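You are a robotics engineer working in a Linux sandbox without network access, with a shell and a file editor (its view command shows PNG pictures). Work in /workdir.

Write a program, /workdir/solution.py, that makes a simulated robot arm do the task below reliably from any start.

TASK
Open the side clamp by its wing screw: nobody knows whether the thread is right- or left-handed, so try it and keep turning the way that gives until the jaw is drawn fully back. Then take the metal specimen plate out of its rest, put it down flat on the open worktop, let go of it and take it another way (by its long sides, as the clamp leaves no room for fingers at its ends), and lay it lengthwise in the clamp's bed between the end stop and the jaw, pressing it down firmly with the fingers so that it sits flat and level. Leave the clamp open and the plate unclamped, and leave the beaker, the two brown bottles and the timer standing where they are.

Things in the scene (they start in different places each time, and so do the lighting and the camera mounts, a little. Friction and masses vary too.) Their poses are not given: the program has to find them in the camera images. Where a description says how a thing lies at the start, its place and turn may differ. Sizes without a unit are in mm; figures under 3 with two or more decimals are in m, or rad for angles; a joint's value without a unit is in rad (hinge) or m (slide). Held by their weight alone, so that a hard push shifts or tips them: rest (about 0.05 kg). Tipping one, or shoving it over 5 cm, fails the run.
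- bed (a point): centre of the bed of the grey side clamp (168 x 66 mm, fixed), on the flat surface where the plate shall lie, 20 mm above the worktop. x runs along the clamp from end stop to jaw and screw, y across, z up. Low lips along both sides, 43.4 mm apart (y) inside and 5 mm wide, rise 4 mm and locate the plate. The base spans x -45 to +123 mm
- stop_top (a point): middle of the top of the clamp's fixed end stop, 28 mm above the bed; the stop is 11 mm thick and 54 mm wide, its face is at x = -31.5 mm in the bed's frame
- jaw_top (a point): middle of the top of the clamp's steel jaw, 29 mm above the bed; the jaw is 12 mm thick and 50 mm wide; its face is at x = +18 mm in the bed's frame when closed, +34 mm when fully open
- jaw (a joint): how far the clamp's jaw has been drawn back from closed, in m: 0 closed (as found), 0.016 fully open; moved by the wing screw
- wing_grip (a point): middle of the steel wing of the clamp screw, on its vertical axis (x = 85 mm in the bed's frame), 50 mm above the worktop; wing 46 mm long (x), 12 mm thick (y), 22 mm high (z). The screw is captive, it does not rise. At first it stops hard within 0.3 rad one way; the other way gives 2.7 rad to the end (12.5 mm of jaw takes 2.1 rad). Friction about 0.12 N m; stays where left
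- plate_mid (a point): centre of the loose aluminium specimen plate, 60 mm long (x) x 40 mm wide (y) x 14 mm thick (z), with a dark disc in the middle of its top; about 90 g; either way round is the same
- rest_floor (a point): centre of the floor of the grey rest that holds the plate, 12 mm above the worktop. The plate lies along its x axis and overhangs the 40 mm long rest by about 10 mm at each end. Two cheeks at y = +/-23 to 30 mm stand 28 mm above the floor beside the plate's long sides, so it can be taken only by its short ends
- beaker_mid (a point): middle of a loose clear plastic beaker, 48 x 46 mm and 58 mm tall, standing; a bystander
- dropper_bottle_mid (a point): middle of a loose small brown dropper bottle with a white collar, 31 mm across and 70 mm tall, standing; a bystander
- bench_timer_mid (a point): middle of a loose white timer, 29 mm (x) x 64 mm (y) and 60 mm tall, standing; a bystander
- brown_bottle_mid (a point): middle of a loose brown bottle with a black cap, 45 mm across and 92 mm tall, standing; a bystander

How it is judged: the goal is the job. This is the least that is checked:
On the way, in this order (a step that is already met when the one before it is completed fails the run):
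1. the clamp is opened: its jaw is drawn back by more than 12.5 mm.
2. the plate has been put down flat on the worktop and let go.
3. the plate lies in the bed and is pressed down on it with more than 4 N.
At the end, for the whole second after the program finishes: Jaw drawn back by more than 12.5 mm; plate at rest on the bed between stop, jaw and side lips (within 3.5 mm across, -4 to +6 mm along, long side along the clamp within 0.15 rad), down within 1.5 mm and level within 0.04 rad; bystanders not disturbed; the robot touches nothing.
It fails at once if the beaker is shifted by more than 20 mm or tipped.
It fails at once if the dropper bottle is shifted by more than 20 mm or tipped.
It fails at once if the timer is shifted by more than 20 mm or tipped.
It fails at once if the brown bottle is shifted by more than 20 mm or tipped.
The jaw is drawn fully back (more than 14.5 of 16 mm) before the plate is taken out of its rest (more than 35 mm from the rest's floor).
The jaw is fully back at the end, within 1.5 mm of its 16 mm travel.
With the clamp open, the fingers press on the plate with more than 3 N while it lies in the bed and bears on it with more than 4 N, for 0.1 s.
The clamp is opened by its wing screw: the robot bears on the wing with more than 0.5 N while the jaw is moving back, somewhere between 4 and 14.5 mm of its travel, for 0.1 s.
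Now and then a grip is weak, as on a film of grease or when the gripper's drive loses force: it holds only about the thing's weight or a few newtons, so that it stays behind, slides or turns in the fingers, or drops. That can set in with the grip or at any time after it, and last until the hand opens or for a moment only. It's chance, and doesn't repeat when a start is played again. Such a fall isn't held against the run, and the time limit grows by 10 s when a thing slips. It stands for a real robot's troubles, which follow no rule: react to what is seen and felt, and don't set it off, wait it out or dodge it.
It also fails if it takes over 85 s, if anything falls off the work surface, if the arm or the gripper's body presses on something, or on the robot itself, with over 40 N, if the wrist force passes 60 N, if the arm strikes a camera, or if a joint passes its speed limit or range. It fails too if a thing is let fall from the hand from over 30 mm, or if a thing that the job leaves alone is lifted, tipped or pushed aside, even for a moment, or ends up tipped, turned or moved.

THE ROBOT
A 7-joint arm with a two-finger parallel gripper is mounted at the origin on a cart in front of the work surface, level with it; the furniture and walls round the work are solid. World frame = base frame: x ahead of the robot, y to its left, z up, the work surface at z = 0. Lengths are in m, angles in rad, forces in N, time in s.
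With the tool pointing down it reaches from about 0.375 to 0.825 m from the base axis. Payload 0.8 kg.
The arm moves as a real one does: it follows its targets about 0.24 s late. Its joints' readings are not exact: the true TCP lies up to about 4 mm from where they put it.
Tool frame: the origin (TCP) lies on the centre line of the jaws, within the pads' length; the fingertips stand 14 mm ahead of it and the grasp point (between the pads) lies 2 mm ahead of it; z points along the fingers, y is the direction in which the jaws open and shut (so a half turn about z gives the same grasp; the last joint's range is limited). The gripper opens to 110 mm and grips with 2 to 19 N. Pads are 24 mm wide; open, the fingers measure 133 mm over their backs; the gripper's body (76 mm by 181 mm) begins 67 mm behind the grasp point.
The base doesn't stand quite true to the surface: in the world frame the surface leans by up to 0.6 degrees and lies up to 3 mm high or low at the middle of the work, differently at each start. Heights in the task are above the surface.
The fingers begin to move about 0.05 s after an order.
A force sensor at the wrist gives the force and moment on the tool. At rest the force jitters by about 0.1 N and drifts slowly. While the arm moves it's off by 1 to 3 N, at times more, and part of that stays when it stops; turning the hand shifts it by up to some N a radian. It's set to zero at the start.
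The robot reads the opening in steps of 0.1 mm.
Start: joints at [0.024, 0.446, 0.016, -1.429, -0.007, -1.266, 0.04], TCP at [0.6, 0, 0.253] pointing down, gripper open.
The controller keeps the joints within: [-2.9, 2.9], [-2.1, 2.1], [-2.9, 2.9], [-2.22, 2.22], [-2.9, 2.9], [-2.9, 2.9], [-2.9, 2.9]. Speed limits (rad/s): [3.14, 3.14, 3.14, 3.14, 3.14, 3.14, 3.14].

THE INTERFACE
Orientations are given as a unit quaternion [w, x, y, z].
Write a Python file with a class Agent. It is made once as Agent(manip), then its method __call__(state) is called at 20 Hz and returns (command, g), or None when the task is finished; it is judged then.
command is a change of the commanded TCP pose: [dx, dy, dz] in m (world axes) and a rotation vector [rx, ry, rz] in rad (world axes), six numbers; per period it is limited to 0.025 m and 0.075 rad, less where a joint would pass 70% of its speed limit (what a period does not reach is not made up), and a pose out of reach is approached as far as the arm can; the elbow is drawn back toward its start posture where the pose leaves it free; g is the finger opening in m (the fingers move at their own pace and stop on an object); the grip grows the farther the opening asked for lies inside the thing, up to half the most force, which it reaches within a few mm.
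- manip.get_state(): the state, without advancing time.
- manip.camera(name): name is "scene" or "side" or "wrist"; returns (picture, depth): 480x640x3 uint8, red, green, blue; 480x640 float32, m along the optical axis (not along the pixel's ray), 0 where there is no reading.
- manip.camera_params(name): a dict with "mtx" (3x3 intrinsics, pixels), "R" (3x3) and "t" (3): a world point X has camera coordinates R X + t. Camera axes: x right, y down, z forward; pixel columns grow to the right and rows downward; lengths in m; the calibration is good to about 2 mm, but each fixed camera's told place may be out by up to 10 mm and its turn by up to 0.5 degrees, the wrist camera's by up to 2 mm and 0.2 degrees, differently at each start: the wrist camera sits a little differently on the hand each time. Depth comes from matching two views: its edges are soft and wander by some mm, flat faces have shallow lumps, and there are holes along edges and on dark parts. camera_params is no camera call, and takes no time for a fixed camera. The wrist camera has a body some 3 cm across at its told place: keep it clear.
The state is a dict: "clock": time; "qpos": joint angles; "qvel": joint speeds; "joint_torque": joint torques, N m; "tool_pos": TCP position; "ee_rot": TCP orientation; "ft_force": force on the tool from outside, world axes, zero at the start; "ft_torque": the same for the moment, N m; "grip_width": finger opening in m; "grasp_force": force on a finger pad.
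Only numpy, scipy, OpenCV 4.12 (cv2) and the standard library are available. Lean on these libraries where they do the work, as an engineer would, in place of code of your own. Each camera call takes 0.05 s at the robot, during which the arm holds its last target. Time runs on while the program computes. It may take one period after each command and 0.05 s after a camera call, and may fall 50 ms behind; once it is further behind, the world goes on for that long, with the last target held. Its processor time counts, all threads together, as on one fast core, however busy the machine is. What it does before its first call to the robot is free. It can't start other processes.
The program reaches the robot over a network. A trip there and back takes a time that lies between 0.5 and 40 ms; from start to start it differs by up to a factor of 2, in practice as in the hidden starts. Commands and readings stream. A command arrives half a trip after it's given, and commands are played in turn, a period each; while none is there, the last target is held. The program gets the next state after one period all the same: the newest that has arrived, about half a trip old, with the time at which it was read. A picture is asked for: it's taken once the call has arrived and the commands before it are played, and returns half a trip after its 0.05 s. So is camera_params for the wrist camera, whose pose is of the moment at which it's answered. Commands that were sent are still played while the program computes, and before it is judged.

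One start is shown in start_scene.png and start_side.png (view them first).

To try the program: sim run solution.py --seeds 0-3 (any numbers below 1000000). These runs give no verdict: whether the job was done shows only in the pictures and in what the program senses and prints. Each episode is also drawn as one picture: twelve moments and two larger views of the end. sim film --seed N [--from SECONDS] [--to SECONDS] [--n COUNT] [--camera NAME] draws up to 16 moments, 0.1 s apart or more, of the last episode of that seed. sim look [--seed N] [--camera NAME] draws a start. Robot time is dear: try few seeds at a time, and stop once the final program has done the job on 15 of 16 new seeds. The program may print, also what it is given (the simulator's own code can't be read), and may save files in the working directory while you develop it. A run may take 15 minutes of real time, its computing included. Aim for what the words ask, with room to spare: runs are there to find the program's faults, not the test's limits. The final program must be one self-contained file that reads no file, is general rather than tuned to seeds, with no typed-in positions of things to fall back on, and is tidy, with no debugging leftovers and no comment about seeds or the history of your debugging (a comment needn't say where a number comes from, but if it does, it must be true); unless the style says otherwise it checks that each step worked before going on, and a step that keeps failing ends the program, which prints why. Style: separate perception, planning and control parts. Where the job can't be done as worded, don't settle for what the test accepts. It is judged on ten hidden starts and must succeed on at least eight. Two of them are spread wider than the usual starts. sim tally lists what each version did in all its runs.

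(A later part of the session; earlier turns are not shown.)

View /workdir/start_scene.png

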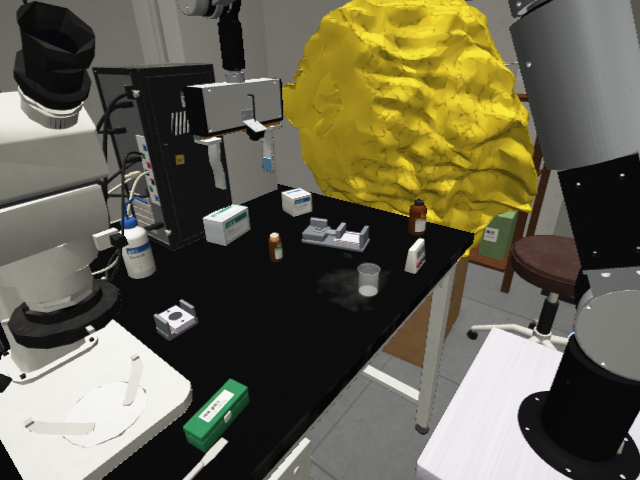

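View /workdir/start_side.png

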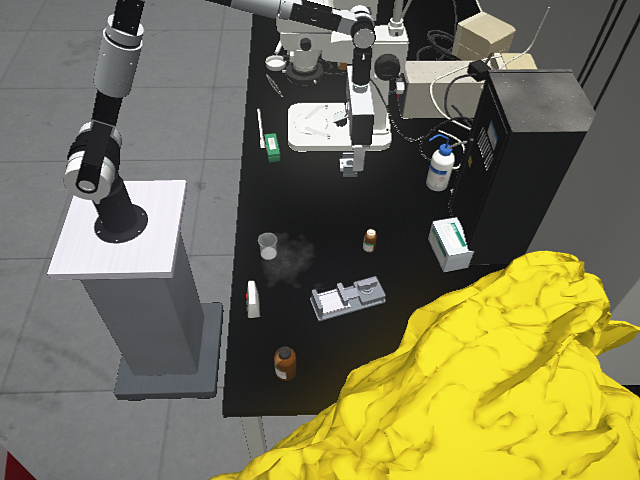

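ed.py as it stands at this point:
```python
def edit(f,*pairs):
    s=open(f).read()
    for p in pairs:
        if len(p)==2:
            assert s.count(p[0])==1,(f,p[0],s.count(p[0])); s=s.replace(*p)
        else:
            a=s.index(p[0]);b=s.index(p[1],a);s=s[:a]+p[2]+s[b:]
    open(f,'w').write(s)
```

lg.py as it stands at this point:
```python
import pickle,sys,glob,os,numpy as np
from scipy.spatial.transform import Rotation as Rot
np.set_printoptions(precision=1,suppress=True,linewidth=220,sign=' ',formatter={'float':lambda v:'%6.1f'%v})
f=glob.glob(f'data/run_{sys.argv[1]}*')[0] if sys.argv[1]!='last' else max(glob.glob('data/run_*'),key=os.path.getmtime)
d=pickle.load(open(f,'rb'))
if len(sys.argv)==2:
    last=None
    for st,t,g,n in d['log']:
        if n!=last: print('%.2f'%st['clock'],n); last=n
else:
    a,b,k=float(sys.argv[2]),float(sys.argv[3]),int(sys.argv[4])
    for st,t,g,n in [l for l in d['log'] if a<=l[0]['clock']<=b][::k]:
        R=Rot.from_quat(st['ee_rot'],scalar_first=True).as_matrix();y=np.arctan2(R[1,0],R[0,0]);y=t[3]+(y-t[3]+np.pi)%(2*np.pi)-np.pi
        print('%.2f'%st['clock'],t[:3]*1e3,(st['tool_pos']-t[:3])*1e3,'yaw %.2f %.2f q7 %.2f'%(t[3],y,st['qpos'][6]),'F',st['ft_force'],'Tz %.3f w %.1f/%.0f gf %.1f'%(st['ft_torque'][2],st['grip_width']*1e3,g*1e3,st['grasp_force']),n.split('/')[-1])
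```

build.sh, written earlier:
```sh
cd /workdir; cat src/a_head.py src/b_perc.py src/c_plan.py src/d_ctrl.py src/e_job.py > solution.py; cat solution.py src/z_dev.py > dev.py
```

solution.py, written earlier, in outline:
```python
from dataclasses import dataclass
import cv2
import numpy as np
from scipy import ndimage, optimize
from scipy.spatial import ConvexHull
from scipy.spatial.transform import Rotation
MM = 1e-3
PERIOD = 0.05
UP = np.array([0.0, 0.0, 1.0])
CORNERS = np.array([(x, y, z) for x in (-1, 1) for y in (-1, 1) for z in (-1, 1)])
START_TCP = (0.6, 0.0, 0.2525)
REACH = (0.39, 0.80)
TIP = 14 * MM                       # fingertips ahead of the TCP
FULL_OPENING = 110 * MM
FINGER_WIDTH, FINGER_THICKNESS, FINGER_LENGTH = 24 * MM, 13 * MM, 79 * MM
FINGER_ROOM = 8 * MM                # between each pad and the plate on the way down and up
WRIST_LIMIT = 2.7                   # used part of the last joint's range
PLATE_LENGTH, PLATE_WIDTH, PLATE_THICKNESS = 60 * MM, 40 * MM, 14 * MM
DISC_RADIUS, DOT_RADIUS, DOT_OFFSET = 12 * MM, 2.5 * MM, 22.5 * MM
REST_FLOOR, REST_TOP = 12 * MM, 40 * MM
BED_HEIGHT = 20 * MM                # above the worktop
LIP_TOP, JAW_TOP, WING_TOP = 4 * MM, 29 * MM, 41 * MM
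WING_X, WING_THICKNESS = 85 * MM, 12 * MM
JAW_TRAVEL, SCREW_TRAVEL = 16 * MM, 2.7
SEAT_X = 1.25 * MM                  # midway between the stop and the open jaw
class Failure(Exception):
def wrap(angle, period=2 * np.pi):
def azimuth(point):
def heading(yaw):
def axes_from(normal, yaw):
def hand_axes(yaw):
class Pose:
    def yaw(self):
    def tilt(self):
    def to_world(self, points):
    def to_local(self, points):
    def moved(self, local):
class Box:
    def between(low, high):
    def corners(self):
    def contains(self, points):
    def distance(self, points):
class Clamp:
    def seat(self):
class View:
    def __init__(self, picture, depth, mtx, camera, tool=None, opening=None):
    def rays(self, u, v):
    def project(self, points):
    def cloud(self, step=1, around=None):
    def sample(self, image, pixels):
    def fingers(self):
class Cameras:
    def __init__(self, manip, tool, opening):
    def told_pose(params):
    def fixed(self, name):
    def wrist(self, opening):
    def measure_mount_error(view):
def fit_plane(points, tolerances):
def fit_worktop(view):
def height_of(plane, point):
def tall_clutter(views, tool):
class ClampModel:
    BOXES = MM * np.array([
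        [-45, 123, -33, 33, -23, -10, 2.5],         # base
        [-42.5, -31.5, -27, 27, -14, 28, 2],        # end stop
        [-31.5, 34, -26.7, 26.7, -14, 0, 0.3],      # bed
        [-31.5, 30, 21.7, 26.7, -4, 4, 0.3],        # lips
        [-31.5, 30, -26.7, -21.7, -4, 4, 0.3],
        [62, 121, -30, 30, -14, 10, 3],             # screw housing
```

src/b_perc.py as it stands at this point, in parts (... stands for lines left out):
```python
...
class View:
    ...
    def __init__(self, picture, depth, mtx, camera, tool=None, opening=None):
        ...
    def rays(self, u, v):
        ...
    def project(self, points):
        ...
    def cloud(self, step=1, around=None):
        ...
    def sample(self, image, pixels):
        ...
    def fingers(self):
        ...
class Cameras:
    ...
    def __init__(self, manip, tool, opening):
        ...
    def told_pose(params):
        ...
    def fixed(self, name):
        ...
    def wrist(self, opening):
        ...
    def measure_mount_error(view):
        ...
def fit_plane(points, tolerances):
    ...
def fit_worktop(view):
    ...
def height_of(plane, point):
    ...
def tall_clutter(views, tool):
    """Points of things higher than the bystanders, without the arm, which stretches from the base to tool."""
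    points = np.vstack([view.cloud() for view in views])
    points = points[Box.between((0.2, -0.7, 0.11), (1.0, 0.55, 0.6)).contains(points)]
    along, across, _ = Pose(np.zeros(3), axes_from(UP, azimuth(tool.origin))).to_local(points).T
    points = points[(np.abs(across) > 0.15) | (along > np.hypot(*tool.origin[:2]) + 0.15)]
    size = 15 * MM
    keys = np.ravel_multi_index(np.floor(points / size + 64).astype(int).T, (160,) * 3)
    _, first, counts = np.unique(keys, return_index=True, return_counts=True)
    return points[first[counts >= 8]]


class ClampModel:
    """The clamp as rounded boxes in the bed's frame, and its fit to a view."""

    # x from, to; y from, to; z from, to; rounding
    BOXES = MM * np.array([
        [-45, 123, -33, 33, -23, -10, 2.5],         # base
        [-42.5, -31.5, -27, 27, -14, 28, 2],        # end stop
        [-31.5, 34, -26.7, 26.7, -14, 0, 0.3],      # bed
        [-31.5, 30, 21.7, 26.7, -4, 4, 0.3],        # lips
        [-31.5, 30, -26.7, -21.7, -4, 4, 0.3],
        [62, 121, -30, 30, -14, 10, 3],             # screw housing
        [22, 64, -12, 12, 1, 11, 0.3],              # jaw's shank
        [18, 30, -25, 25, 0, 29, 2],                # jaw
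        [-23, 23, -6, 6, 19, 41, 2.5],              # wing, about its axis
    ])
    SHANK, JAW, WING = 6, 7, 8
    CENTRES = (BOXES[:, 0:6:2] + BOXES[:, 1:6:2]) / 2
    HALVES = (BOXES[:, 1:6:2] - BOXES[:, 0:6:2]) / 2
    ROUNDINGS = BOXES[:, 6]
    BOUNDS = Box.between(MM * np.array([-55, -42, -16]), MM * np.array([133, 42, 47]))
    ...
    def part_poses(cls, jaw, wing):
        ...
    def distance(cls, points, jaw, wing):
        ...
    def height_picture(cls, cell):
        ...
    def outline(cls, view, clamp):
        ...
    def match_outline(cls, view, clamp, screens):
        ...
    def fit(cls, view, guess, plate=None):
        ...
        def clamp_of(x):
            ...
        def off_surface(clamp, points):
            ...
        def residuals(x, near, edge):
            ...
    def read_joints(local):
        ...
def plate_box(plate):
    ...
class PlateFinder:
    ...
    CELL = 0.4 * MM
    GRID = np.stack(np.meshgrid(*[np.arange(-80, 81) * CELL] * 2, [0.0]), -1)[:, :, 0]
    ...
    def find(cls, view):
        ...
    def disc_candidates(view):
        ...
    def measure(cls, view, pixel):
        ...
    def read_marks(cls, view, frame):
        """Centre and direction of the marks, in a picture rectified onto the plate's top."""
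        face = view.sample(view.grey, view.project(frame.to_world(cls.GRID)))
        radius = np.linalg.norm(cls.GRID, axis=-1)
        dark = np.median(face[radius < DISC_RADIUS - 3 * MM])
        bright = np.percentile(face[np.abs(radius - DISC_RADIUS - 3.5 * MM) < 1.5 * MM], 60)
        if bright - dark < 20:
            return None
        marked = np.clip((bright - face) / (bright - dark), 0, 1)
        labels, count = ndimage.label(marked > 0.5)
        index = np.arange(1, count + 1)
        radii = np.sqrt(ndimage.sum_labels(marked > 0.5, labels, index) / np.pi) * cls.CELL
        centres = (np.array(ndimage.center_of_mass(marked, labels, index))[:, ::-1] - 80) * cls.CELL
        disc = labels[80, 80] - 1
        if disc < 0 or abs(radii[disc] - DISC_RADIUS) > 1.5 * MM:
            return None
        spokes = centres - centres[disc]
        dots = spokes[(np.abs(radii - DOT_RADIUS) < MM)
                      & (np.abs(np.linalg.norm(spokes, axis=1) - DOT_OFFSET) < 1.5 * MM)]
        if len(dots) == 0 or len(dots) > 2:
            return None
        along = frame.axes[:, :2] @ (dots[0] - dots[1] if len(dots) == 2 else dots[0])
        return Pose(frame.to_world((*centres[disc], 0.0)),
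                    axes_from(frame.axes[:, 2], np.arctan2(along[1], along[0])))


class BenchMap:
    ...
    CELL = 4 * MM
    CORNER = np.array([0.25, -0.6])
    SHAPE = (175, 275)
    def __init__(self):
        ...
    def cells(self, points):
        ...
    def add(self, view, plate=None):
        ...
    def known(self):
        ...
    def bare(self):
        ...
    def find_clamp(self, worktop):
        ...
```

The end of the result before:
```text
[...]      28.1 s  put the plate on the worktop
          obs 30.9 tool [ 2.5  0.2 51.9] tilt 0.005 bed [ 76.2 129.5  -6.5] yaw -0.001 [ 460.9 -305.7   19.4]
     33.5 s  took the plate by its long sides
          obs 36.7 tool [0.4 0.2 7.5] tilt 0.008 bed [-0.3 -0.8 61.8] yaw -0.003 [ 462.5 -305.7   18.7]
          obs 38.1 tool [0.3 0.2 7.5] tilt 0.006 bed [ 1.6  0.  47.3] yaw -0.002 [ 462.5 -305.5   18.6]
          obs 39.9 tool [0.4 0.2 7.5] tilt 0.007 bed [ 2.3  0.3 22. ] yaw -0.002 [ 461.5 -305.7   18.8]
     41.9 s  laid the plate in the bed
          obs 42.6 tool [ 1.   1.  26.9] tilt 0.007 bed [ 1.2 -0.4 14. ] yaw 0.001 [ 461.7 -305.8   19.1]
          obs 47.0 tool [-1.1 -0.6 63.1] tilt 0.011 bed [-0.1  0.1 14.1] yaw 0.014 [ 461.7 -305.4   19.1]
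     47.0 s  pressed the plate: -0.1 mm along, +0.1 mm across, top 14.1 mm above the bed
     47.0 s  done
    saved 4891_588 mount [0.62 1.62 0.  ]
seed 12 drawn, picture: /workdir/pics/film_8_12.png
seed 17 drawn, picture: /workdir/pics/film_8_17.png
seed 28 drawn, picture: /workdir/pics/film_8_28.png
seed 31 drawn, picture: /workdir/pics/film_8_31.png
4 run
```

```bash
cd /workdir; cat > rep.py <<'E'
from solution import *
import pickle,glob,sys
np.set_printoptions(precision=2,suppress=True,linewidth=200)
class M:
    def camera(s,n): return s.f[1],s.f[2]
    def camera_params(s,n): return s.f[3]
def load(key):
    d=pickle.load(open(glob.glob(f'data/run_{key}*')[0],'rb'))
    fr=[f for f in d['fr'] if f[0]=='wrist'];m=M();m.f=fr[0];arm=Arm();arm.state=fr[0][4]
    c=Cameras(m,arm.tool,arm.width);V=[]
    for f in fr:
        m.f=f;v=c.wrist(f[4]['grip_width']);v.clock=f[4]['clock'];v.rgb=f[1];V.append(v)
    return d,V
E
cat > t4.py <<'E'
from rep import *
d,V=load('4928_573')
print([round(v.clock,1) for v in V])
b=BenchMap();b.add(V[1]);b.add(V[2]);c=b.find_clamp(fit_worktop(V[1]))
ims=[]
for i,v in enumerate(V):
    if i<3: continue
    p=PlateFinder.find(v)
    if p is None and i>5:
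        print('none',i,PlateFinder.disc_candidates(v));ims.append(cv2.resize(v.rgb[200:440,200:520,::-1],None,fx=2.5,fy=2.5,interpolation=cv2.INTER_CUBIC))
    if i in (3,5): c=ClampModel.fit(v,c)
    elif p is not None and np.linalg.norm((p.origin-c.seat)[:2])<.03: c=ClampModel.fit(v,c,p)
    else: continue
    pts,n,s=ClampModel.match_outline(v,c,v.fingers()+([] if p is None else [plate_box(p)]));q=v.project(c.bed.to_world(pts));gap=((q-s)*n).sum(1)
    print(i,c.bed.origin*1e3,round(c.jaw*1e3,2),len(pts),[(k,round(gap[m].mean(),2),m.sum()) for k,m in dict(side=abs(pts[:,1])>.029,far=(pts[:,0]>.117)&(abs(pts[:,1])<.027)&(pts[:,2]>0),farbase=(pts[:,0]>.117)&(abs(pts[:,1])<.027)&(pts[:,2]<0),near=(pts[:,0]<-.04)&(abs(pts[:,1])<.024)).items() if m.any()])
    if i in (3,len(V)-4,len(V)-3,len(V)-2,len(V)-1):
        im=cv2.resize(v.rgb[...,::-1],None,fx=1.25,fy=1.25)
        for a,g,nn in zip(q,gap,n): cv2.line(im,tuple((a*1.25+.5).astype(int).tolist()),tuple((a*1.25+.5-nn*g*20).astype(int).tolist()),(0,0,255),1)
        ims.append(im)
cv2.imwrite('m.png',np.vstack([np.hstack(ims[:2]),np.hstack(ims[2:4]),np.hstack(ims[4:6])]))
E
python3 t4.py | sed 's/np.float64//g;s/np.int64//g'
```

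View /workdir/m.png

```text
[0.0, 0.0, 1.8, 4.1, 14.3, 19.3, 22.8, 28.1, 32.4, 37.9, 39.3, 41.1, 44.3, 47.2, 52.6, 53.9, 55.7, 58.3, 62.7]
3 [479.3   72.04  22.78] 0.51 200 [('side', (0.32), (149)), ('farbase', (0.73), (30))]
5 [479.39  71.86  23.07] 16.27 160 [('side', (0.6), (105)), ('farbase', (0.56), (30)), ('near', (0.09), (15))]
9 [480.67  71.46  22.15] 16.27 181 [('side', (0.4), (142)), ('far', (0.37), (39))]
10 [480.74  71.17  22.17] 16.26 188 [('side', (0.42), (145)), ('far', (0.43), (43))]
none 11 [(352.14495849609375, 324.1376953125)]
14 [480.65  71.23  22.22] 16.26 178 [('side', (0.42), (139)), ('far', (0.41), (39))]
15 [480.75  71.27  22.13] 16.25 185 [('side', (0.41), (143)), ('far', (0.4), (42))]
16 [479.61  71.09  22.33] 16.26 197 [('side', (0.55), (162)), ('near', (0.51), (35))]
17 [479.77  71.35  22.61] 16.26 233 [('side', (0.46), (191)), ('near', (0.39), (35))]
18 [479.35  71.4   22.57] 16.26 267 [('side', (0.36), (192)), ('far', (-2.45), (37)), ('near', (0.12), (29))]
```

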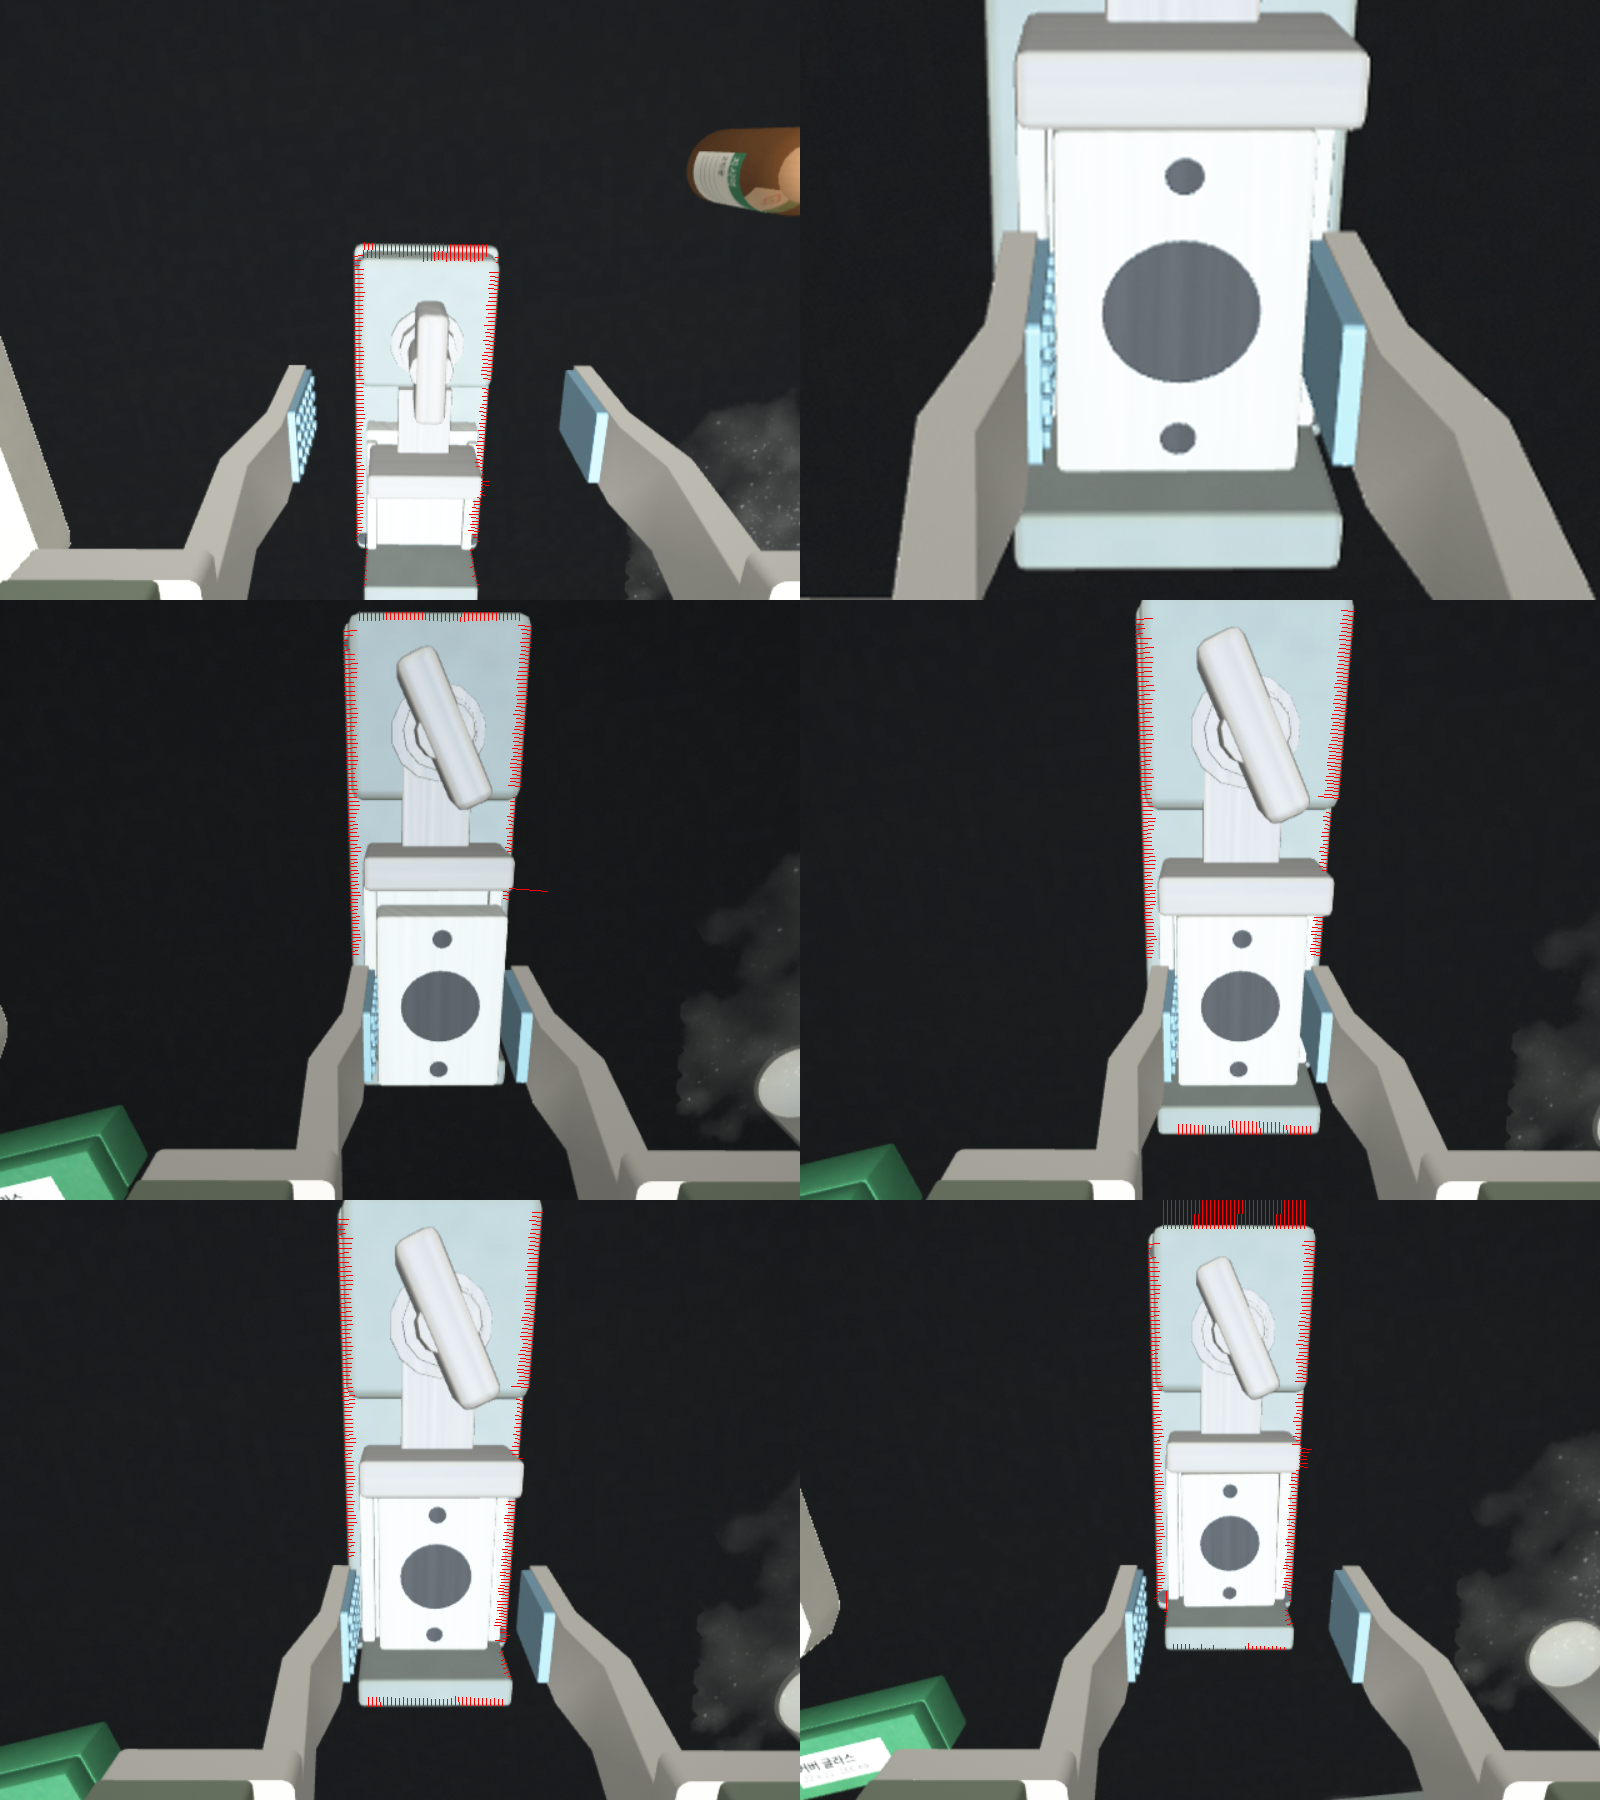

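```bash
cd /workdir; python3 - <<'E'
from ed import edit
edit('src/b_perc.py',("[62, 121, -30","[62, 122, -30"),
("        dots = spokes[","        return Pose(frame.to_world((*centres",'''        sized = (np.abs(radii - DOT_RADIUS) < MM) & (np.abs(np.linalg.norm(spokes, axis=1) - DOT_OFFSET) < 1.5 * MM)
        dots = [spoke for spoke, centre in zip(spokes[sized], centres[sized])
                if marked[np.abs(np.linalg.norm(cls.GRID[..., :2] - centre, axis=-1) - 4.5 * MM) < MM].mean() < 0.3]
        pairs = [a - b for a in dots for b in dots if np.linalg.norm(a + b) < 2 * MM]
        if not pairs and len(dots) != 1:
            return None
        along = frame.axes[:, :2] @ (pairs or dots)[0]
'''))
E
sh build.sh; python3 t4.py | sed 's/np.float64//g;s/np.int64//g'; python3 lg.py 4928 6.3 9.0 2; echo;  python3 lg.py 4928 17 18.6 1; echo; python3 lg.py 5076 45.3 50 2; python3 lg.py 5076
```

```text
[0.0, 0.0, 1.8, 4.1, 14.3, 19.3, 22.8, 28.1, 32.4, 37.9, 39.3, 41.1, 44.3, 47.2, 52.6, 53.9, 55.7, 58.3, 62.7]
3 [479.19  72.06  22.76] 0.62 200 [('side', (0.32), (149)), ('farbase', (0.56), (30))]
5 [479.36  71.86  23.05] 16.3 160 [('side', (0.63), (105)), ('farbase', (0.53), (30)), ('near', (0.09), (15))]
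9 [479.69  71.59  22.16] 16.3 180 [('side', (0.41), (141)), ('far', (0.4), (39))]
10 [479.75  71.3   22.19] 16.3 188 [('side', (0.45), (145)), ('far', (0.45), (43))]
11 [479.54  71.36  22.23] 16.3 200 [('side', (0.51), (165)), ('near', (0.5), (35))]
14 [479.65  71.34  22.23] 16.3 179 [('side', (0.41), (140)), ('far', (0.4), (39))]
15 [479.76  71.39  22.13] 16.3 186 [('side', (0.42), (144)), ('far', (0.42), (42))]
16 [479.58  71.1   22.29] 16.31 198 [('side', (0.53), (163)), ('near', (0.5), (35))]
17 [479.77  71.35  22.6 ] 16.31 234 [('side', (0.45), (192)), ('near', (0.39), (35))]
18 [479.42  71.39  22.57] 16.31 268 [('side', (0.36), (193)), ('far', (0.2), (37)), ('near', (-0.0), (29))]
6.34 [ 564.0   61.9   60.0] [  -0.0   -0.3    0.1] yaw -0.10 -0.11 q7 0.25 F [  -0.2   -0.2    0.4] Tz -0.028 w 12.1/0 gf 9.5 twist
6.44 [ 564.0   61.9   60.0] [  -0.0   -0.3    0.1] yaw -0.06 -0.11 q7 0.25 F [  -0.3   -0.4    0.4] Tz -0.044 w 12.1/0 gf 9.5 twist
6.54 [ 564.0   61.9   60.0] [  -0.0   -0.3    0.1] yaw -0.01 -0.11 q7 0.25 F [  -0.2   -0.3    0.2] Tz -0.147 w 12.1/0 gf 9.5 twist
6.64 [ 564.0   61.9   60.0] [  -0.0   -0.3    0.0] yaw 0.04 -0.09 q7 0.23 F [  -1.0    1.0    4.9] Tz -0.155 w 12.1/0 gf 9.5 twist
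6.74 [ 564.0   61.9   60.0] [   0.1   -0.3   -0.1] yaw 0.09 -0.05 q7 0.19 F [  -5.1   -0.6   13.8] Tz -0.160 w 12.1/0 gf 9.6 twist
6.84 [ 564.0   61.9   60.0] [   0.1   -0.3   -0.1] yaw 0.14 -0.01 q7 0.16 F [  -4.3   -0.1   12.0] Tz -0.262 w 12.3/0 gf 9.7 twist
6.94 [ 564.0   61.9   60.0] [   0.3   -0.3   -0.2] yaw 0.19 0.04 q7 0.12 F [  -2.4    0.2   10.2] Tz -0.305 w 13.1/0 gf 10.1 twist
7.04 [ 564.0   61.9   60.0] [   0.5   -0.4   -0.4] yaw 0.14 0.09 q7 0.08 F [  -2.5    0.4   10.1] Tz -0.340 w 14.1/0 gf 10.5 move
7.14 [ 564.0   61.9   60.0] [   0.6   -0.4   -0.5] yaw 0.04 0.14 q7 0.03 F [  -2.7    0.4    9.1] Tz -0.389 w 15.0/0 gf 11.4 move
7.24 [ 564.0   61.9   60.0] [   0.7   -0.3   -0.5] yaw 0.01 0.14 q7 0.03 F [  -1.4   -0.8    9.2] Tz -0.353 w 15.3/0 gf 11.0 twist
7.34 [ 564.0   61.9   60.0] [   0.5   -0.4   -0.4] yaw -0.06 0.10 q7 0.06 F [   2.9    0.1    2.0] Tz -0.105 w 14.3/0 gf 8.7 twist
7.44 [ 564.1   61.9   60.0] [   0.0   -0.4   -0.4] yaw -0.17 0.06 q7 0.10 F [   5.8    0.3    1.5] Tz -0.111 w 13.4/0 gf 9.0 twist
7.54 [ 564.1   61.9   60.0] [  -0.4   -0.3   -0.4] yaw -0.29 -0.00 q7 0.15 F [   3.5    0.7    2.9] Tz -0.090 w 12.2/0 gf 9.4 twist
7.64 [ 564.2   61.9   60.0] [  -0.6   -0.3   -0.4] yaw -0.41 -0.08 q7 0.22 F [   3.5    0.4    3.7] Tz 0.180 w 12.1/0 gf 9.5 twist
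7.74 [ 564.2   61.9   60.0] [  -0.6   -0.2   -0.4] yaw -0.53 -0.18 q7 0.30 F [   2.6   -0.8    2.9] Tz 0.178 w 12.1/0 gf 9.5 twist
7.84 [ 564.3   61.9   60.0] [  -0.6   -0.1   -0.4] yaw -0.65 -0.29 q7 0.40 F [   4.5   -0.5    1.8] Tz 0.162 w 12.1/0 gf 9.5 twist
7.94 [ 564.3   61.9   60.0] [  -0.7   -0.1   -0.4] yaw -0.77 -0.41 q7 0.50 F [   2.5    0.9    3.7] Tz 0.161 w 11.9/0 gf 9.5 twist
8.04 [ 564.4   61.9   60.0] [  -0.7   -0.0   -0.3] yaw -0.89 -0.53 q7 0.60 F [   3.7    0.1    4.2] Tz 0.157 w 11.9/0 gf 9.5 twist
8.14 [ 564.4   61.9   60.0] [  -0.7    0.0   -0.3] yaw -1.01 -0.65 q7 0.70 F [   3.9   -0.6    4.3] Tz 0.163 w 11.9/0 gf 9.5 twist
8.24 [ 564.4   61.9   60.0] [  -0.7    0.1   -0.3] yaw -1.13 -0.77 q7 0.81 F [   3.6   -0.3    3.9] Tz 0.148 w 11.9/0 gf 9.5 twist
8.34 [ 564.5   61.9   60.0] [  -0.6    0.2   -0.3] yaw -1.25 -0.89 q7 0.91 F [   2.2    0.6    3.9] Tz 0.141 w 11.9/0 gf 9.5 twist
8.44 [ 564.5   61.9   60.0] [  -0.6    0.2   -0.3] yaw -1.37 -1.01 q7 1.02 F [   1.8    0.3    2.8] Tz 0.137 w 11.9/0 gf 9.5 twist
8.54 [ 564.5   61.9   60.0] [  -0.6    0.2   -0.3] yaw -1.49 -1.13 q7 1.12 F [   2.8    1.0    4.0] Tz 0.134 w 11.9/0 gf 9.5 twist
8.64 [ 564.6   61.9   60.0] [  -0.6    0.3   -0.3] yaw -1.61 -1.25 q7 1.23 F [   2.8   -0.2    4.7] Tz 0.123 w 11.9/0 gf 9.5 twist
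8.74 [ 564.6   61.9   60.0] [  -0.5    0.3   -0.3] yaw -1.73 -1.37 q7 1.34 F [   3.2    1.1    5.1] Tz 0.128 w 11.9/0 gf 9.5 twist
8.84 [ 564.7   61.9   60.0] [  -0.5    0.3   -0.3] yaw -1.85 -1.49 q7 1.44 F [   3.7    1.8    4.2] Tz 0.126 w 11.9/0 gf 9.5 twist
8.94 [ 564.7   61.9   60.0] [  -0.5    0.4   -0.3] yaw -1.97 -1.61 q7 1.55 F [   2.1    0.1    4.9] Tz 0.116 w 11.9/0 gf 9.5 twist

17.02 [ 565.0   61.5   60.5] [  -2.1   -0.5   -1.2] yaw 0.30 0.44 q7 -0.26 F [  -4.3   -1.9   -1.1] Tz 0.114 w 12.1/0 gf 9.5 twist
17.07 [ 565.0   61.5   60.5] [  -2.1   -0.5   -1.2] yaw 0.27 0.42 q7 -0.24 F [  -4.9   -1.1   -1.5] Tz 0.114 w 12.1/0 gf 9.5 twist
17.12 [ 565.0   61.5   60.5] [  -2.1   -0.4   -1.2] yaw 0.25 0.40 q7 -0.22 F [  -3.8   -1.2   -1.6] Tz 0.120 w 12.1/0 gf 9.5 twist
17.17 [ 565.0   61.5   60.5] [  -2.1   -0.4   -1.2] yaw 0.22 0.37 q7 -0.20 F [  -4.0   -1.1   -1.3] Tz 0.117 w 12.1/0 gf 9.5 twist
17.22 [ 565.0   61.5   60.5] [  -2.1   -0.4   -1.2] yaw 0.20 0.35 q7 -0.18 F [  -4.4   -0.8   -2.2] Tz 0.115 w 12.1/0 gf 9.5 twist
17.27 [ 565.0   61.5   60.5] [  -2.1   -0.3   -1.2] yaw 0.17 0.32 q7 -0.16 F [  -3.4   -1.2   -1.7] Tz 0.164 w 12.1/0 gf 9.5 twist
17.32 [ 565.0   61.5   60.5] [  -2.0   -0.3   -1.2] yaw 0.15 0.30 q7 -0.14 F [  -3.8   -1.9   -2.2] Tz 0.265 w 12.3/0 gf 9.7 twist
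17.37 [ 565.0   61.5   60.5] [  -1.8   -0.3   -1.2] yaw 0.12 0.27 q7 -0.12 F [  -3.0   -1.5   -2.2] Tz 0.287 w 12.9/0 gf 9.8 twist
17.42 [ 565.0   61.5   60.5] [  -1.7   -0.2   -1.2] yaw 0.10 0.25 q7 -0.10 F [  -3.3   -1.3   -2.4] Tz 0.303 w 13.3/0 gf 10.1 twist
17.47 [ 565.0   61.5   60.5] [  -1.6   -0.2   -1.2] yaw 0.07 0.22 q7 -0.08 F [  -2.6   -1.7   -2.4] Tz 0.318 w 13.8/0 gf 10.3 twist
17.52 [ 565.0   61.5   60.5] [  -1.4   -0.1   -1.1] yaw 0.14 0.20 q7 -0.06 F [  -2.4   -0.5   -3.0] Tz 0.339 w 14.3/0 gf 10.6 move
17.57 [ 565.0   61.5   60.5] [  -1.3   -0.0   -1.1] yaw 0.22 0.18 q7 -0.04 F [  -2.7   -1.0   -2.9] Tz 0.345 w 14.9/0 gf 10.9 move
17.62 [ 565.0   61.5   60.5] [  -1.1    0.0   -1.1] yaw 0.25 0.15 q7 -0.02 F [  -2.8   -1.6   -3.5] Tz 0.370 w 15.4/0 gf 11.2 move
17.67 [ 565.0   61.5   60.5] [  -1.0    0.0   -1.1] yaw 0.25 0.14 q7 -0.01 F [  -2.4   -1.1   -3.6] Tz 0.366 w 15.5/34 gf 11.4 set_fingers
17.72 [ 565.0   61.5   60.5] [  -1.0    0.0   -1.1] yaw 0.25 0.14 q7 -0.01 F [  -2.8   -0.4   -3.4] Tz 0.344 w 15.5/34 gf 11.0 set_fingers
17.77 [ 565.0   61.5   60.5] [  -0.4    0.0   -0.9] yaw 0.25 0.16 q7 -0.02 F [   0.6    0.9    1.3] Tz -0.009 w 17.0/34 gf 0.0 set_fingers
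17.82 [ 565.0   61.5   60.5] [   0.6    0.1   -0.8] yaw 0.25 0.18 q7 -0.04 F [   0.9   -0.2    0.4] Tz -0.002 w 22.1/34 gf 0.0 set_fingers
17.87 [ 565.0   61.5   60.5] [   1.0    0.3   -0.9] yaw 0.25 0.20 q7 -0.06 F [  -0.2   -0.1    0.4] Tz -0.013 w 28.5/34 gf 0.0 set_fingers
17.92 [ 565.0   61.5   62.4] [   1.2    0.5   -2.9] yaw 0.25 0.22 q7 -0.07 F [  -0.2    0.4   -0.2] Tz -0.001 w 32.0/34 gf 0.0 move
17.97 [ 565.0   61.5   66.2] [   1.4    0.7   -6.6] yaw 0.25 0.23 q7 -0.08 F [   0.0    0.7   -0.4] Tz 0.005 w 33.4/34 gf 0.0 move
18.02 [ 565.0   61.5   71.8] [   1.7    0.9  -11.9] yaw 0.25 0.23 q7 -0.09 F [   0.3   -0.2    0.0] Tz -0.004 w 33.8/34 gf 0.0 move
18.07 [ 565.0   61.5   78.5] [   2.0    0.9  -18.1] yaw 0.25 0.24 q7 -0.09 F [   0.3    0.2   -0.3] Tz 0.001 w 33.9/34 gf 0.0 move
18.12 [ 565.0   61.5   83.4] [   2.1    0.8  -22.0] yaw 0.25 0.24 q7 -0.09 F [   0.5   -0.0    0.0] Tz -0.005 w 34.0/34 gf 0.0 move
18.17 [ 565.0   61.5   86.4] [   1.5    0.6  -23.2] yaw 0.25 0.25 q7 -0.10 F [   0.6   -0.7   -0.8] Tz -0.003 w 34.0/34 gf 0.0 move
18.22 [ 565.0   61.5   87.5] [   0.5    0.3  -21.6] yaw 0.25 0.25 q7 -0.10 F [  -0.3   -0.5   -0.6] Tz 0.003 w 34.0/34 gf 0.0 move
18.27 [ 565.0   61.5   87.5] [  -0.7    0.0  -18.1] yaw 0.25 0.25 q7 -0.10 F [   0.3   -0.3   -0.7] Tz -0.005 w 34.0/34 gf 0.0 rise
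18.32 [ 565.0   61.5   87.5] [  -1.2   -0.1  -14.0] yaw 0.25 0.25 q7 -0.10 F [   0.1   -0.2   -0.2] Tz -0.001 w 34.0/34 gf 0.0 rise
18.37 [ 565.0   61.5   87.5] [  -0.9   -0.1   -9.8] yaw 0.25 0.25 q7 -0.10 F [   0.3    0.1   -0.5] Tz 0.002 w 34.0/34 gf 0.0 rise
18.42 [ 565.0   61.5   88.4] [  -0.4   -0.0   -7.2] yaw 0.25 0.25 q7 -0.10 F [  -0.5    0.2    0.5] Tz -0.000 w 34.0/80 gf 0.0 move
18.47 [ 565.0   61.5   89.3] [   0.0    0.0   -5.6] yaw 0.25 0.25 q7 -0.10 F [   0.4    0.0    0.2] Tz -0.004 w 34.0/80 gf 0.0 move
18.52 [ 565.0   61.5   90.1] [   0.1    0.0   -5.0] yaw 0.25 0.25 q7 -0.10 F [  -0.3   -0.0    0.6] Tz -0.002 w 35.6/80 gf 0.0 move
18.57 [ 565.0   61.5   91.0] [   0.1    0.0   -4.9] yaw 0.25 0.25 q7 -0.10 F [   0.1    0.1    0.2] Tz -0.002 w 40.7/80 gf 0.0 move

45.30 [ 605.3  176.0   42.7] [  -0.0   -0.0    1.9] yaw -0.42 -0.42 q7 0.75 F [   0.1   -0.1   -1.1] Tz 0.006 w 39.9/25 gf 9.5 touch_down
45.40 [ 605.3  176.0   42.3] [  -0.0   -0.0    1.5] yaw -0.42 -0.42 q7 0.75 F [   0.1   -0.2   -1.1] Tz 0.008 w 39.9/25 gf 9.5 touch_down
45.50 [ 605.3  176.0   41.9] [  -0.0   -0.0    1.3] yaw -0.42 -0.42 q7 0.75 F [  -0.1   -0.4   -0.9] Tz -0.006 w 39.9/25 gf 9.5 touch_down
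45.60 [ 605.3  176.0   41.5] [   0.0    0.0    1.2] yaw -0.42 -0.42 q7 0.75 F [  -0.1   -0.4   -1.1] Tz -0.001 w 39.9/25 gf 9.5 touch_down
45.70 [ 605.3  176.0   41.1] [   0.0    0.0    1.2] yaw -0.42 -0.42 q7 0.75 F [  -0.1   -0.3   -1.0] Tz 0.001 w 39.9/25 gf 9.5 touch_down
45.80 [ 605.3  176.0   42.3] [   0.2    0.0    0.0] yaw -0.42 -0.42 q7 0.75 F [  -0.3   -0.4    1.0] Tz -0.007 w 39.9/52 gf 9.5 set_fingers
45.90 [ 605.3  176.0   42.3] [   0.3    0.0   -0.2] yaw -0.42 -0.42 q7 0.74 F [  -0.1   -0.2    0.1] Tz 0.001 w 41.5/52 gf 0.0 set_fingers
46.00 [ 605.3  176.0   44.1] [   0.2    0.0   -2.1] yaw -0.42 -0.42 q7 0.74 F [  -0.0   -0.3    0.0] Tz -0.010 w 50.1/52 gf 0.0 move
46.10 [ 605.3  176.0   53.1] [   0.2    0.0  -11.0] yaw -0.42 -0.42 q7 0.74 F [  -0.1   -0.4    0.1] Tz -0.005 w 51.7/52 gf 0.0 move
46.20 [ 605.3  176.0   61.5] [  -0.4   -0.1  -19.5] yaw -0.42 -0.42 q7 0.74 F [  -0.1   -0.5    0.1] Tz -0.015 w 51.9/52 gf 0.0 move
46.30 [ 605.3  176.0   62.9] [  -2.4   -0.7  -19.4] yaw -0.42 -0.42 q7 0.74 F [   0.1   -0.7   -0.5] Tz -0.010 w 52.0/52 gf 0.0 rise
46.40 [ 605.3  176.0   62.9] [  -3.7   -1.1  -13.2] yaw -0.42 -0.42 q7 0.74 F [  -0.1   -1.1   -0.3] Tz -0.004 w 52.0/52 gf 0.0 rise
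46.50 [ 605.3  176.0   62.9] [  -2.6   -0.7   -6.7] yaw -0.42 -0.42 q7 0.74 F [   0.2    0.0   -0.6] Tz -0.004 w 52.0/52 gf 0.0 settle
46.60 [ 605.3  176.0   62.9] [  -1.4   -0.3   -3.0] yaw -0.42 -0.42 q7 0.74 F [   0.3   -0.7   -0.0] Tz -0.000 w 52.0/52 gf 0.0 settle
46.70 [ 605.3  176.0   62.9] [  -0.9   -0.2   -1.5] yaw -0.42 -0.42 q7 0.74 F [  -0.4   -0.3   -0.2] Tz -0.003 w 52.0/52 gf 0.0 settle
47.03 [ 605.3  176.0   59.1] [  -0.1   -0.2    3.6] yaw -0.42 -0.42 q7 0.74 F [   0.2   -0.4   -0.1] Tz -0.002 w 52.0/10 gf 0.0 move
47.13 [ 605.3  175.9   55.3] [  -0.0   -0.1    7.4] yaw -0.42 -0.42 q7 0.74 F [  -0.1   -0.5    0.1] Tz -0.001 w 45.2/10 gf 0.0 move
47.23 [ 605.3  175.9   55.3] [   0.6    0.1    7.4] yaw -0.42 -0.42 q7 0.74 F [  -0.6   -0.3   -0.0] Tz -0.015 w 31.9/10 gf 0.0 set_fingers
47.33 [ 605.3  175.9   55.3] [   1.8    0.5    6.9] yaw -0.42 -0.42 q7 0.74 F [  -0.3   -0.1    0.2] Tz -0.010 w 17.8/10 gf 0.0 set_fingers
47.43 [ 605.3  175.9   55.3] [   2.2    0.8    4.9] yaw -0.42 -0.42 q7 0.74 F [   0.4   -0.8    0.3] Tz -0.007 w 11.0/10 gf 0.0 mean_reading
47.53 [ 605.3  175.9   55.3] [   2.1    0.9    3.3] yaw -0.42 -0.42 q7 0.74 F [   0.2   -0.6    0.1] Tz 0.003 w 10.2/10 gf 0.0 mean_reading
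47.63 [ 605.3  175.9   55.3] [   2.1    1.0    2.3] yaw -0.42 -0.42 q7 0.74 F [  -0.0   -0.5   -0.3] Tz -0.000 w 10.1/10 gf 0.0 mean_reading
47.73 [ 605.3  175.9   53.2] [   1.9    0.8    3.9] yaw -0.42 -0.42 q7 0.74 F [  -0.0   -0.2   -0.0] Tz -0.006 w 10.1/10 gf 0.0 touch_down
47.83 [ 605.3  175.9   51.8] [   1.1    0.3    4.4] yaw -0.42 -0.42 q7 0.74 F [   0.2   -0.3   -0.0] Tz -0.003 w 10.1/10 gf 0.0 touch_down
47.93 [ 605.3  175.9   50.9] [   0.7    0.1    4.0] yaw -0.42 -0.42 q7 0.74 F [  -0.1   -0.7   -0.1] Tz -0.006 w 10.1/10 gf 0.0 touch_down
48.03 [ 605.3  175.9   50.3] [   0.3    0.0    3.0] yaw -0.42 -0.42 q7 0.74 F [   0.4   -0.6    0.1] Tz -0.003 w 10.1/10 gf 0.0 touch_down
48.13 [ 605.3  175.9   49.9] [   0.2   -0.0    2.1] yaw -0.42 -0.42 q7 0.74 F [   0.1    0.0    0.1] Tz 0.002 w 10.1/10 gf 0.0 touch_down
48.23 [ 605.3  175.9   49.5] [   0.1   -0.0    1.6] yaw -0.42 -0.42 q7 0.74 F [  -0.2   -0.5    0.3] Tz -0.009 w 10.1/10 gf 0.0 touch_down
48.33 [ 605.3  175.9   50.6] [   0.1   -0.0    0.0] yaw -0.42 -0.42 q7 0.74 F [  -0.6   -0.5    2.1] Tz -0.006 w 10.1/10 gf 1.1 touch_down
48.43 [ 605.3  175.9   50.2] [   0.2    0.0    0.4] yaw -0.42 -0.42 q7 0.74 F [  -0.6   -0.3    2.2] Tz -0.006 w 10.1/10 gf 1.1 press
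48.53 [ 605.3  175.9   49.8] [   0.3    0.0    0.8] yaw -0.42 -0.42 q7 0.74 F [  -0.5   -0.2    2.1] Tz -0.014 w 10.1/10 gf 0.9 press
48.63 [ 605.3  175.9   49.4] [   0.3    0.0    1.2] yaw -0.42 -0.42 q7 0.74 F [  -0.5   -0.6    2.7] Tz -0.004 w 10.1/10 gf 1.3 press
48.73 [ 605.3  175.9   49.1] [   0.3    0.0    1.5] yaw -0.42 -0.42 q7 0.74 F [  -1.1   -0.3    4.8] Tz -0.007 w 10.1/10 gf 2.3 press
48.83 [ 605.3  175.9   48.9] [   0.3    0.0    1.7] yaw -0.42 -0.42 q7 0.74 F [  -1.6   -0.3    6.4] Tz -0.003 w 10.1/10 gf 3.2 press
48.93 [ 605.3  175.9   48.7] [   0.4    0.0    1.9] yaw -0.42 -0.42 q7 0.74 F [  -1.7   -0.2    7.4] Tz -0.004 w 10.1/10 gf 3.7 press
49.03 [ 605.3  175.9   48.5] [   0.5    0.0    2.0] yaw -0.42 -0.42 q7 0.74 F [  -1.9   -0.4    8.4] Tz -0.009 w 10.1/10 gf 4.1 press
49.13 [ 605.3  175.9   48.4] [   0.5    0.0    2.2] yaw -0.42 -0.42 q7 0.74 F [  -2.3   -0.5    9.0] Tz -0.007 w 10.1/10 gf 4.4 press
49.23 [ 605.3  175.9   48.3] [   0.6    0.0    2.3] yaw -0.42 -0.42 q7 0.74 F [  -2.5   -0.5    9.4] Tz -0.007 w 10.1/10 gf 4.7 press
49.33 [ 605.3  175.9   48.2] [   0.6    0.0    2.4] yaw -0.42 -0.42 q7 0.74 F [  -2.4   -0.6   10.0] Tz -0.010 w 10.1/10 gf 5.0 press
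49.43 [ 605.3  175.9   48.1] [   0.6    0.0    2.4] yaw -0.42 -0.42 q7 0.74 F [  -2.6   -0.6   10.7] Tz -0.003 w 10.1/10 gf 5.2 press
49.53 [ 605.3  175.9   48.1] [   0.8    0.1    2.5] yaw -0.42 -0.42 q7 0.74 F [  -2.7   -0.5   10.8] Tz -0.004 w 10.1/10 gf 5.3 press
49.63 [ 605.3  175.9   48.0] [   0.8    0.1    2.5] yaw -0.42 -0.42 q7 0.74 F [  -2.8   -0.5   10.9] Tz -0.008 w 10.1/10 gf 5.4 press
49.73 [ 605.3  175.9   52.2] [   0.8    0.1   -1.7] yaw -0.42 -0.42 q7 0.74 F [  -2.6   -0.8   11.0] Tz -0.006 w 10.1/10 gf 5.4 move
49.83 [ 605.3  175.9   56.9] [   0.8    0.1   -6.4] yaw -0.42 -0.42 q7 0.74 F [  -2.9   -0.6   11.1] Tz 0.002 w 10.1/10 gf 5.5 move
49.93 [ 605.3  175.9   59.2] [   0.7    0.1   -8.7] yaw -0.42 -0.42 q7 0.74 F [  -0.3   -0.1    8.9] Tz -0.008 w 10.1/60 gf 4.4 move
0.00 survey/move
1.37 survey/settle
1.72 open_clamp/inspect_clamp/go/move
3.83 open_clamp/inspect_clamp/settle
4.33 open_clamp/work_wing/move
4.88 open_clamp/work_wing/settle
5.08 open_clamp/work_wing/descend
6.08 open_clamp/work_wing/settle
6.12 open_clamp/work_wing/mean_reading
6.28 open_clamp/work_wing/grip
6.67 open_clamp/work_wing/twist
7.38 open_clamp/work_wing/twist/move
7.53 open_clamp/work_wing/twist
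9.93 open_clamp/set_fingers
10.22 open_clamp/rise/move
10.57 open_clamp/rise
10.78 open_clamp/inspect_clamp/go/rise/move
10.97 open_clamp/inspect_clamp/go/move
13.53 open_clamp/inspect_clamp/settle
14.22 open_clamp/work_wing/move
14.75 open_clamp/work_wing/settle
14.90 open_clamp/work_wing/descend
15.90 open_clamp/work_wing/settle
15.95 open_clamp/work_wing/mean_reading
16.10 open_clamp/work_wing/grip
16.50 open_clamp/work_wing/twist
18.00 open_clamp/work_wing/twist/move
18.15 open_clamp/set_fingers
18.40 open_clamp/rise/move
18.75 open_clamp/rise
18.90 open_clamp/inspect_clamp/go/rise/move
19.10 open_clamp/inspect_clamp/go/move
19.50 open_clamp/inspect_clamp/settle
19.80 seat_plate/approach_plate/go/rise/move
20.28 seat_plate/approach_plate/go/rise
20.38 seat_plate/approach_plate/go/move
22.53 seat_plate/approach_plate/go/settle
22.73 seat_plate/approach_plate/go/move
23.38 seat_plate/approach_plate/settle
23.68 seat_plate/pick/move
24.07 seat_plate/pick/descend
25.12 seat_plate/pick/settle
25.17 seat_plate/pick/grip
25.52 seat_plate/pick/rise/move
26.32 seat_plate/pick/rise
26.37 seat_plate/put_on_worktop/go/rise/move
26.57 seat_plate/put_on_worktop/go/move
28.97 seat_plate/put_on_worktop/go/settle
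29.17 seat_plate/put_on_worktop/go/move
29.77 seat_plate/put_on_worktop/settle
30.07 seat_plate/put_on_worktop/touch_down/mean_reading
30.31 seat_plate/put_on_worktop/touch_down
31.61 seat_plate/put_on_worktop/let_go/set_fingers
31.81 seat_plate/put_on_worktop/rise/move
32.11 seat_plate/put_on_worktop/rise
32.26 seat_plate/approach_plate/go/move
33.71 seat_plate/approach_plate/settle
34.71 seat_plate/pick/move
35.04 seat_plate/pick/descend
36.09 seat_plate/pick/settle
37.19 seat_plate/pick/grip
37.54 seat_plate/pick/rise/move
37.99 seat_plate/pick/rise
38.09 seat_plate/lay_in_bed/go/rise/move
38.54 seat_plate/lay_in_bed/go/rise
38.69 seat_plate/lay_in_bed/go/move
39.64 seat_plate/lay_in_bed/lower_into_bed/settle
40.69 seat_plate/lay_in_bed/lower_into_bed/descend
41.95 seat_plate/lay_in_bed/lower_into_bed/settle
42.20 seat_plate/lay_in_bed/lower_into_bed/descend
44.03 seat_plate/lay_in_bed/lower_into_bed/settle
44.08 seat_plate/lay_in_bed/lower_into_bed/move
44.60 seat_plate/lay_in_bed/lower_into_bed/settle
44.70 seat_plate/lay_in_bed/lower_into_bed/touch_down/mean_reading
44.85 seat_plate/lay_in_bed/lower_into_bed/touch_down
45.80 seat_plate/lay_in_bed/let_go/set_fingers
46.00 seat_plate/lay_in_bed/rise/move
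46.30 seat_plate/lay_in_bed/rise
46.50 seat_plate/lay_in_bed/settle
46.75 seat_plate/press_plate/move
47.18 seat_plate/press_plate/set_fingers
47.38 seat_plate/press_plate/press/mean_reading
47.53 seat_plate/press_plate/press/touch_down/mean_reading
47.68 seat_plate/press_plate/press/touch_down
48.38 seat_plate/press_plate/press
49.68 seat_plate/press_plate/rise/move
50.38 seat_plate/press_plate/rise
50.53 seat_plate/press_plate/settle
50.73 
Traceback (most recent call last):
  File "/workdir/t4.py", line 20, in <module>
    cv2.imwrite('m.png',np.vstack([np.hstack(ims[:2]),np.hstack(ims[2:4]),np.hstack(ims[4:6])]))
                        ~~~~~~~~~^^^^^^^^^^^^^^^^^^^^^^^^^^^^^^^^^^^^^^^^^^^^^^^^^^^^^^^^^^^^^^
ValueError: all the input array dimensions except for the concatenation axis must match exactly, but along dimension 1, the array at index 0 has size 1600 and the array at index 2 has size 800
```

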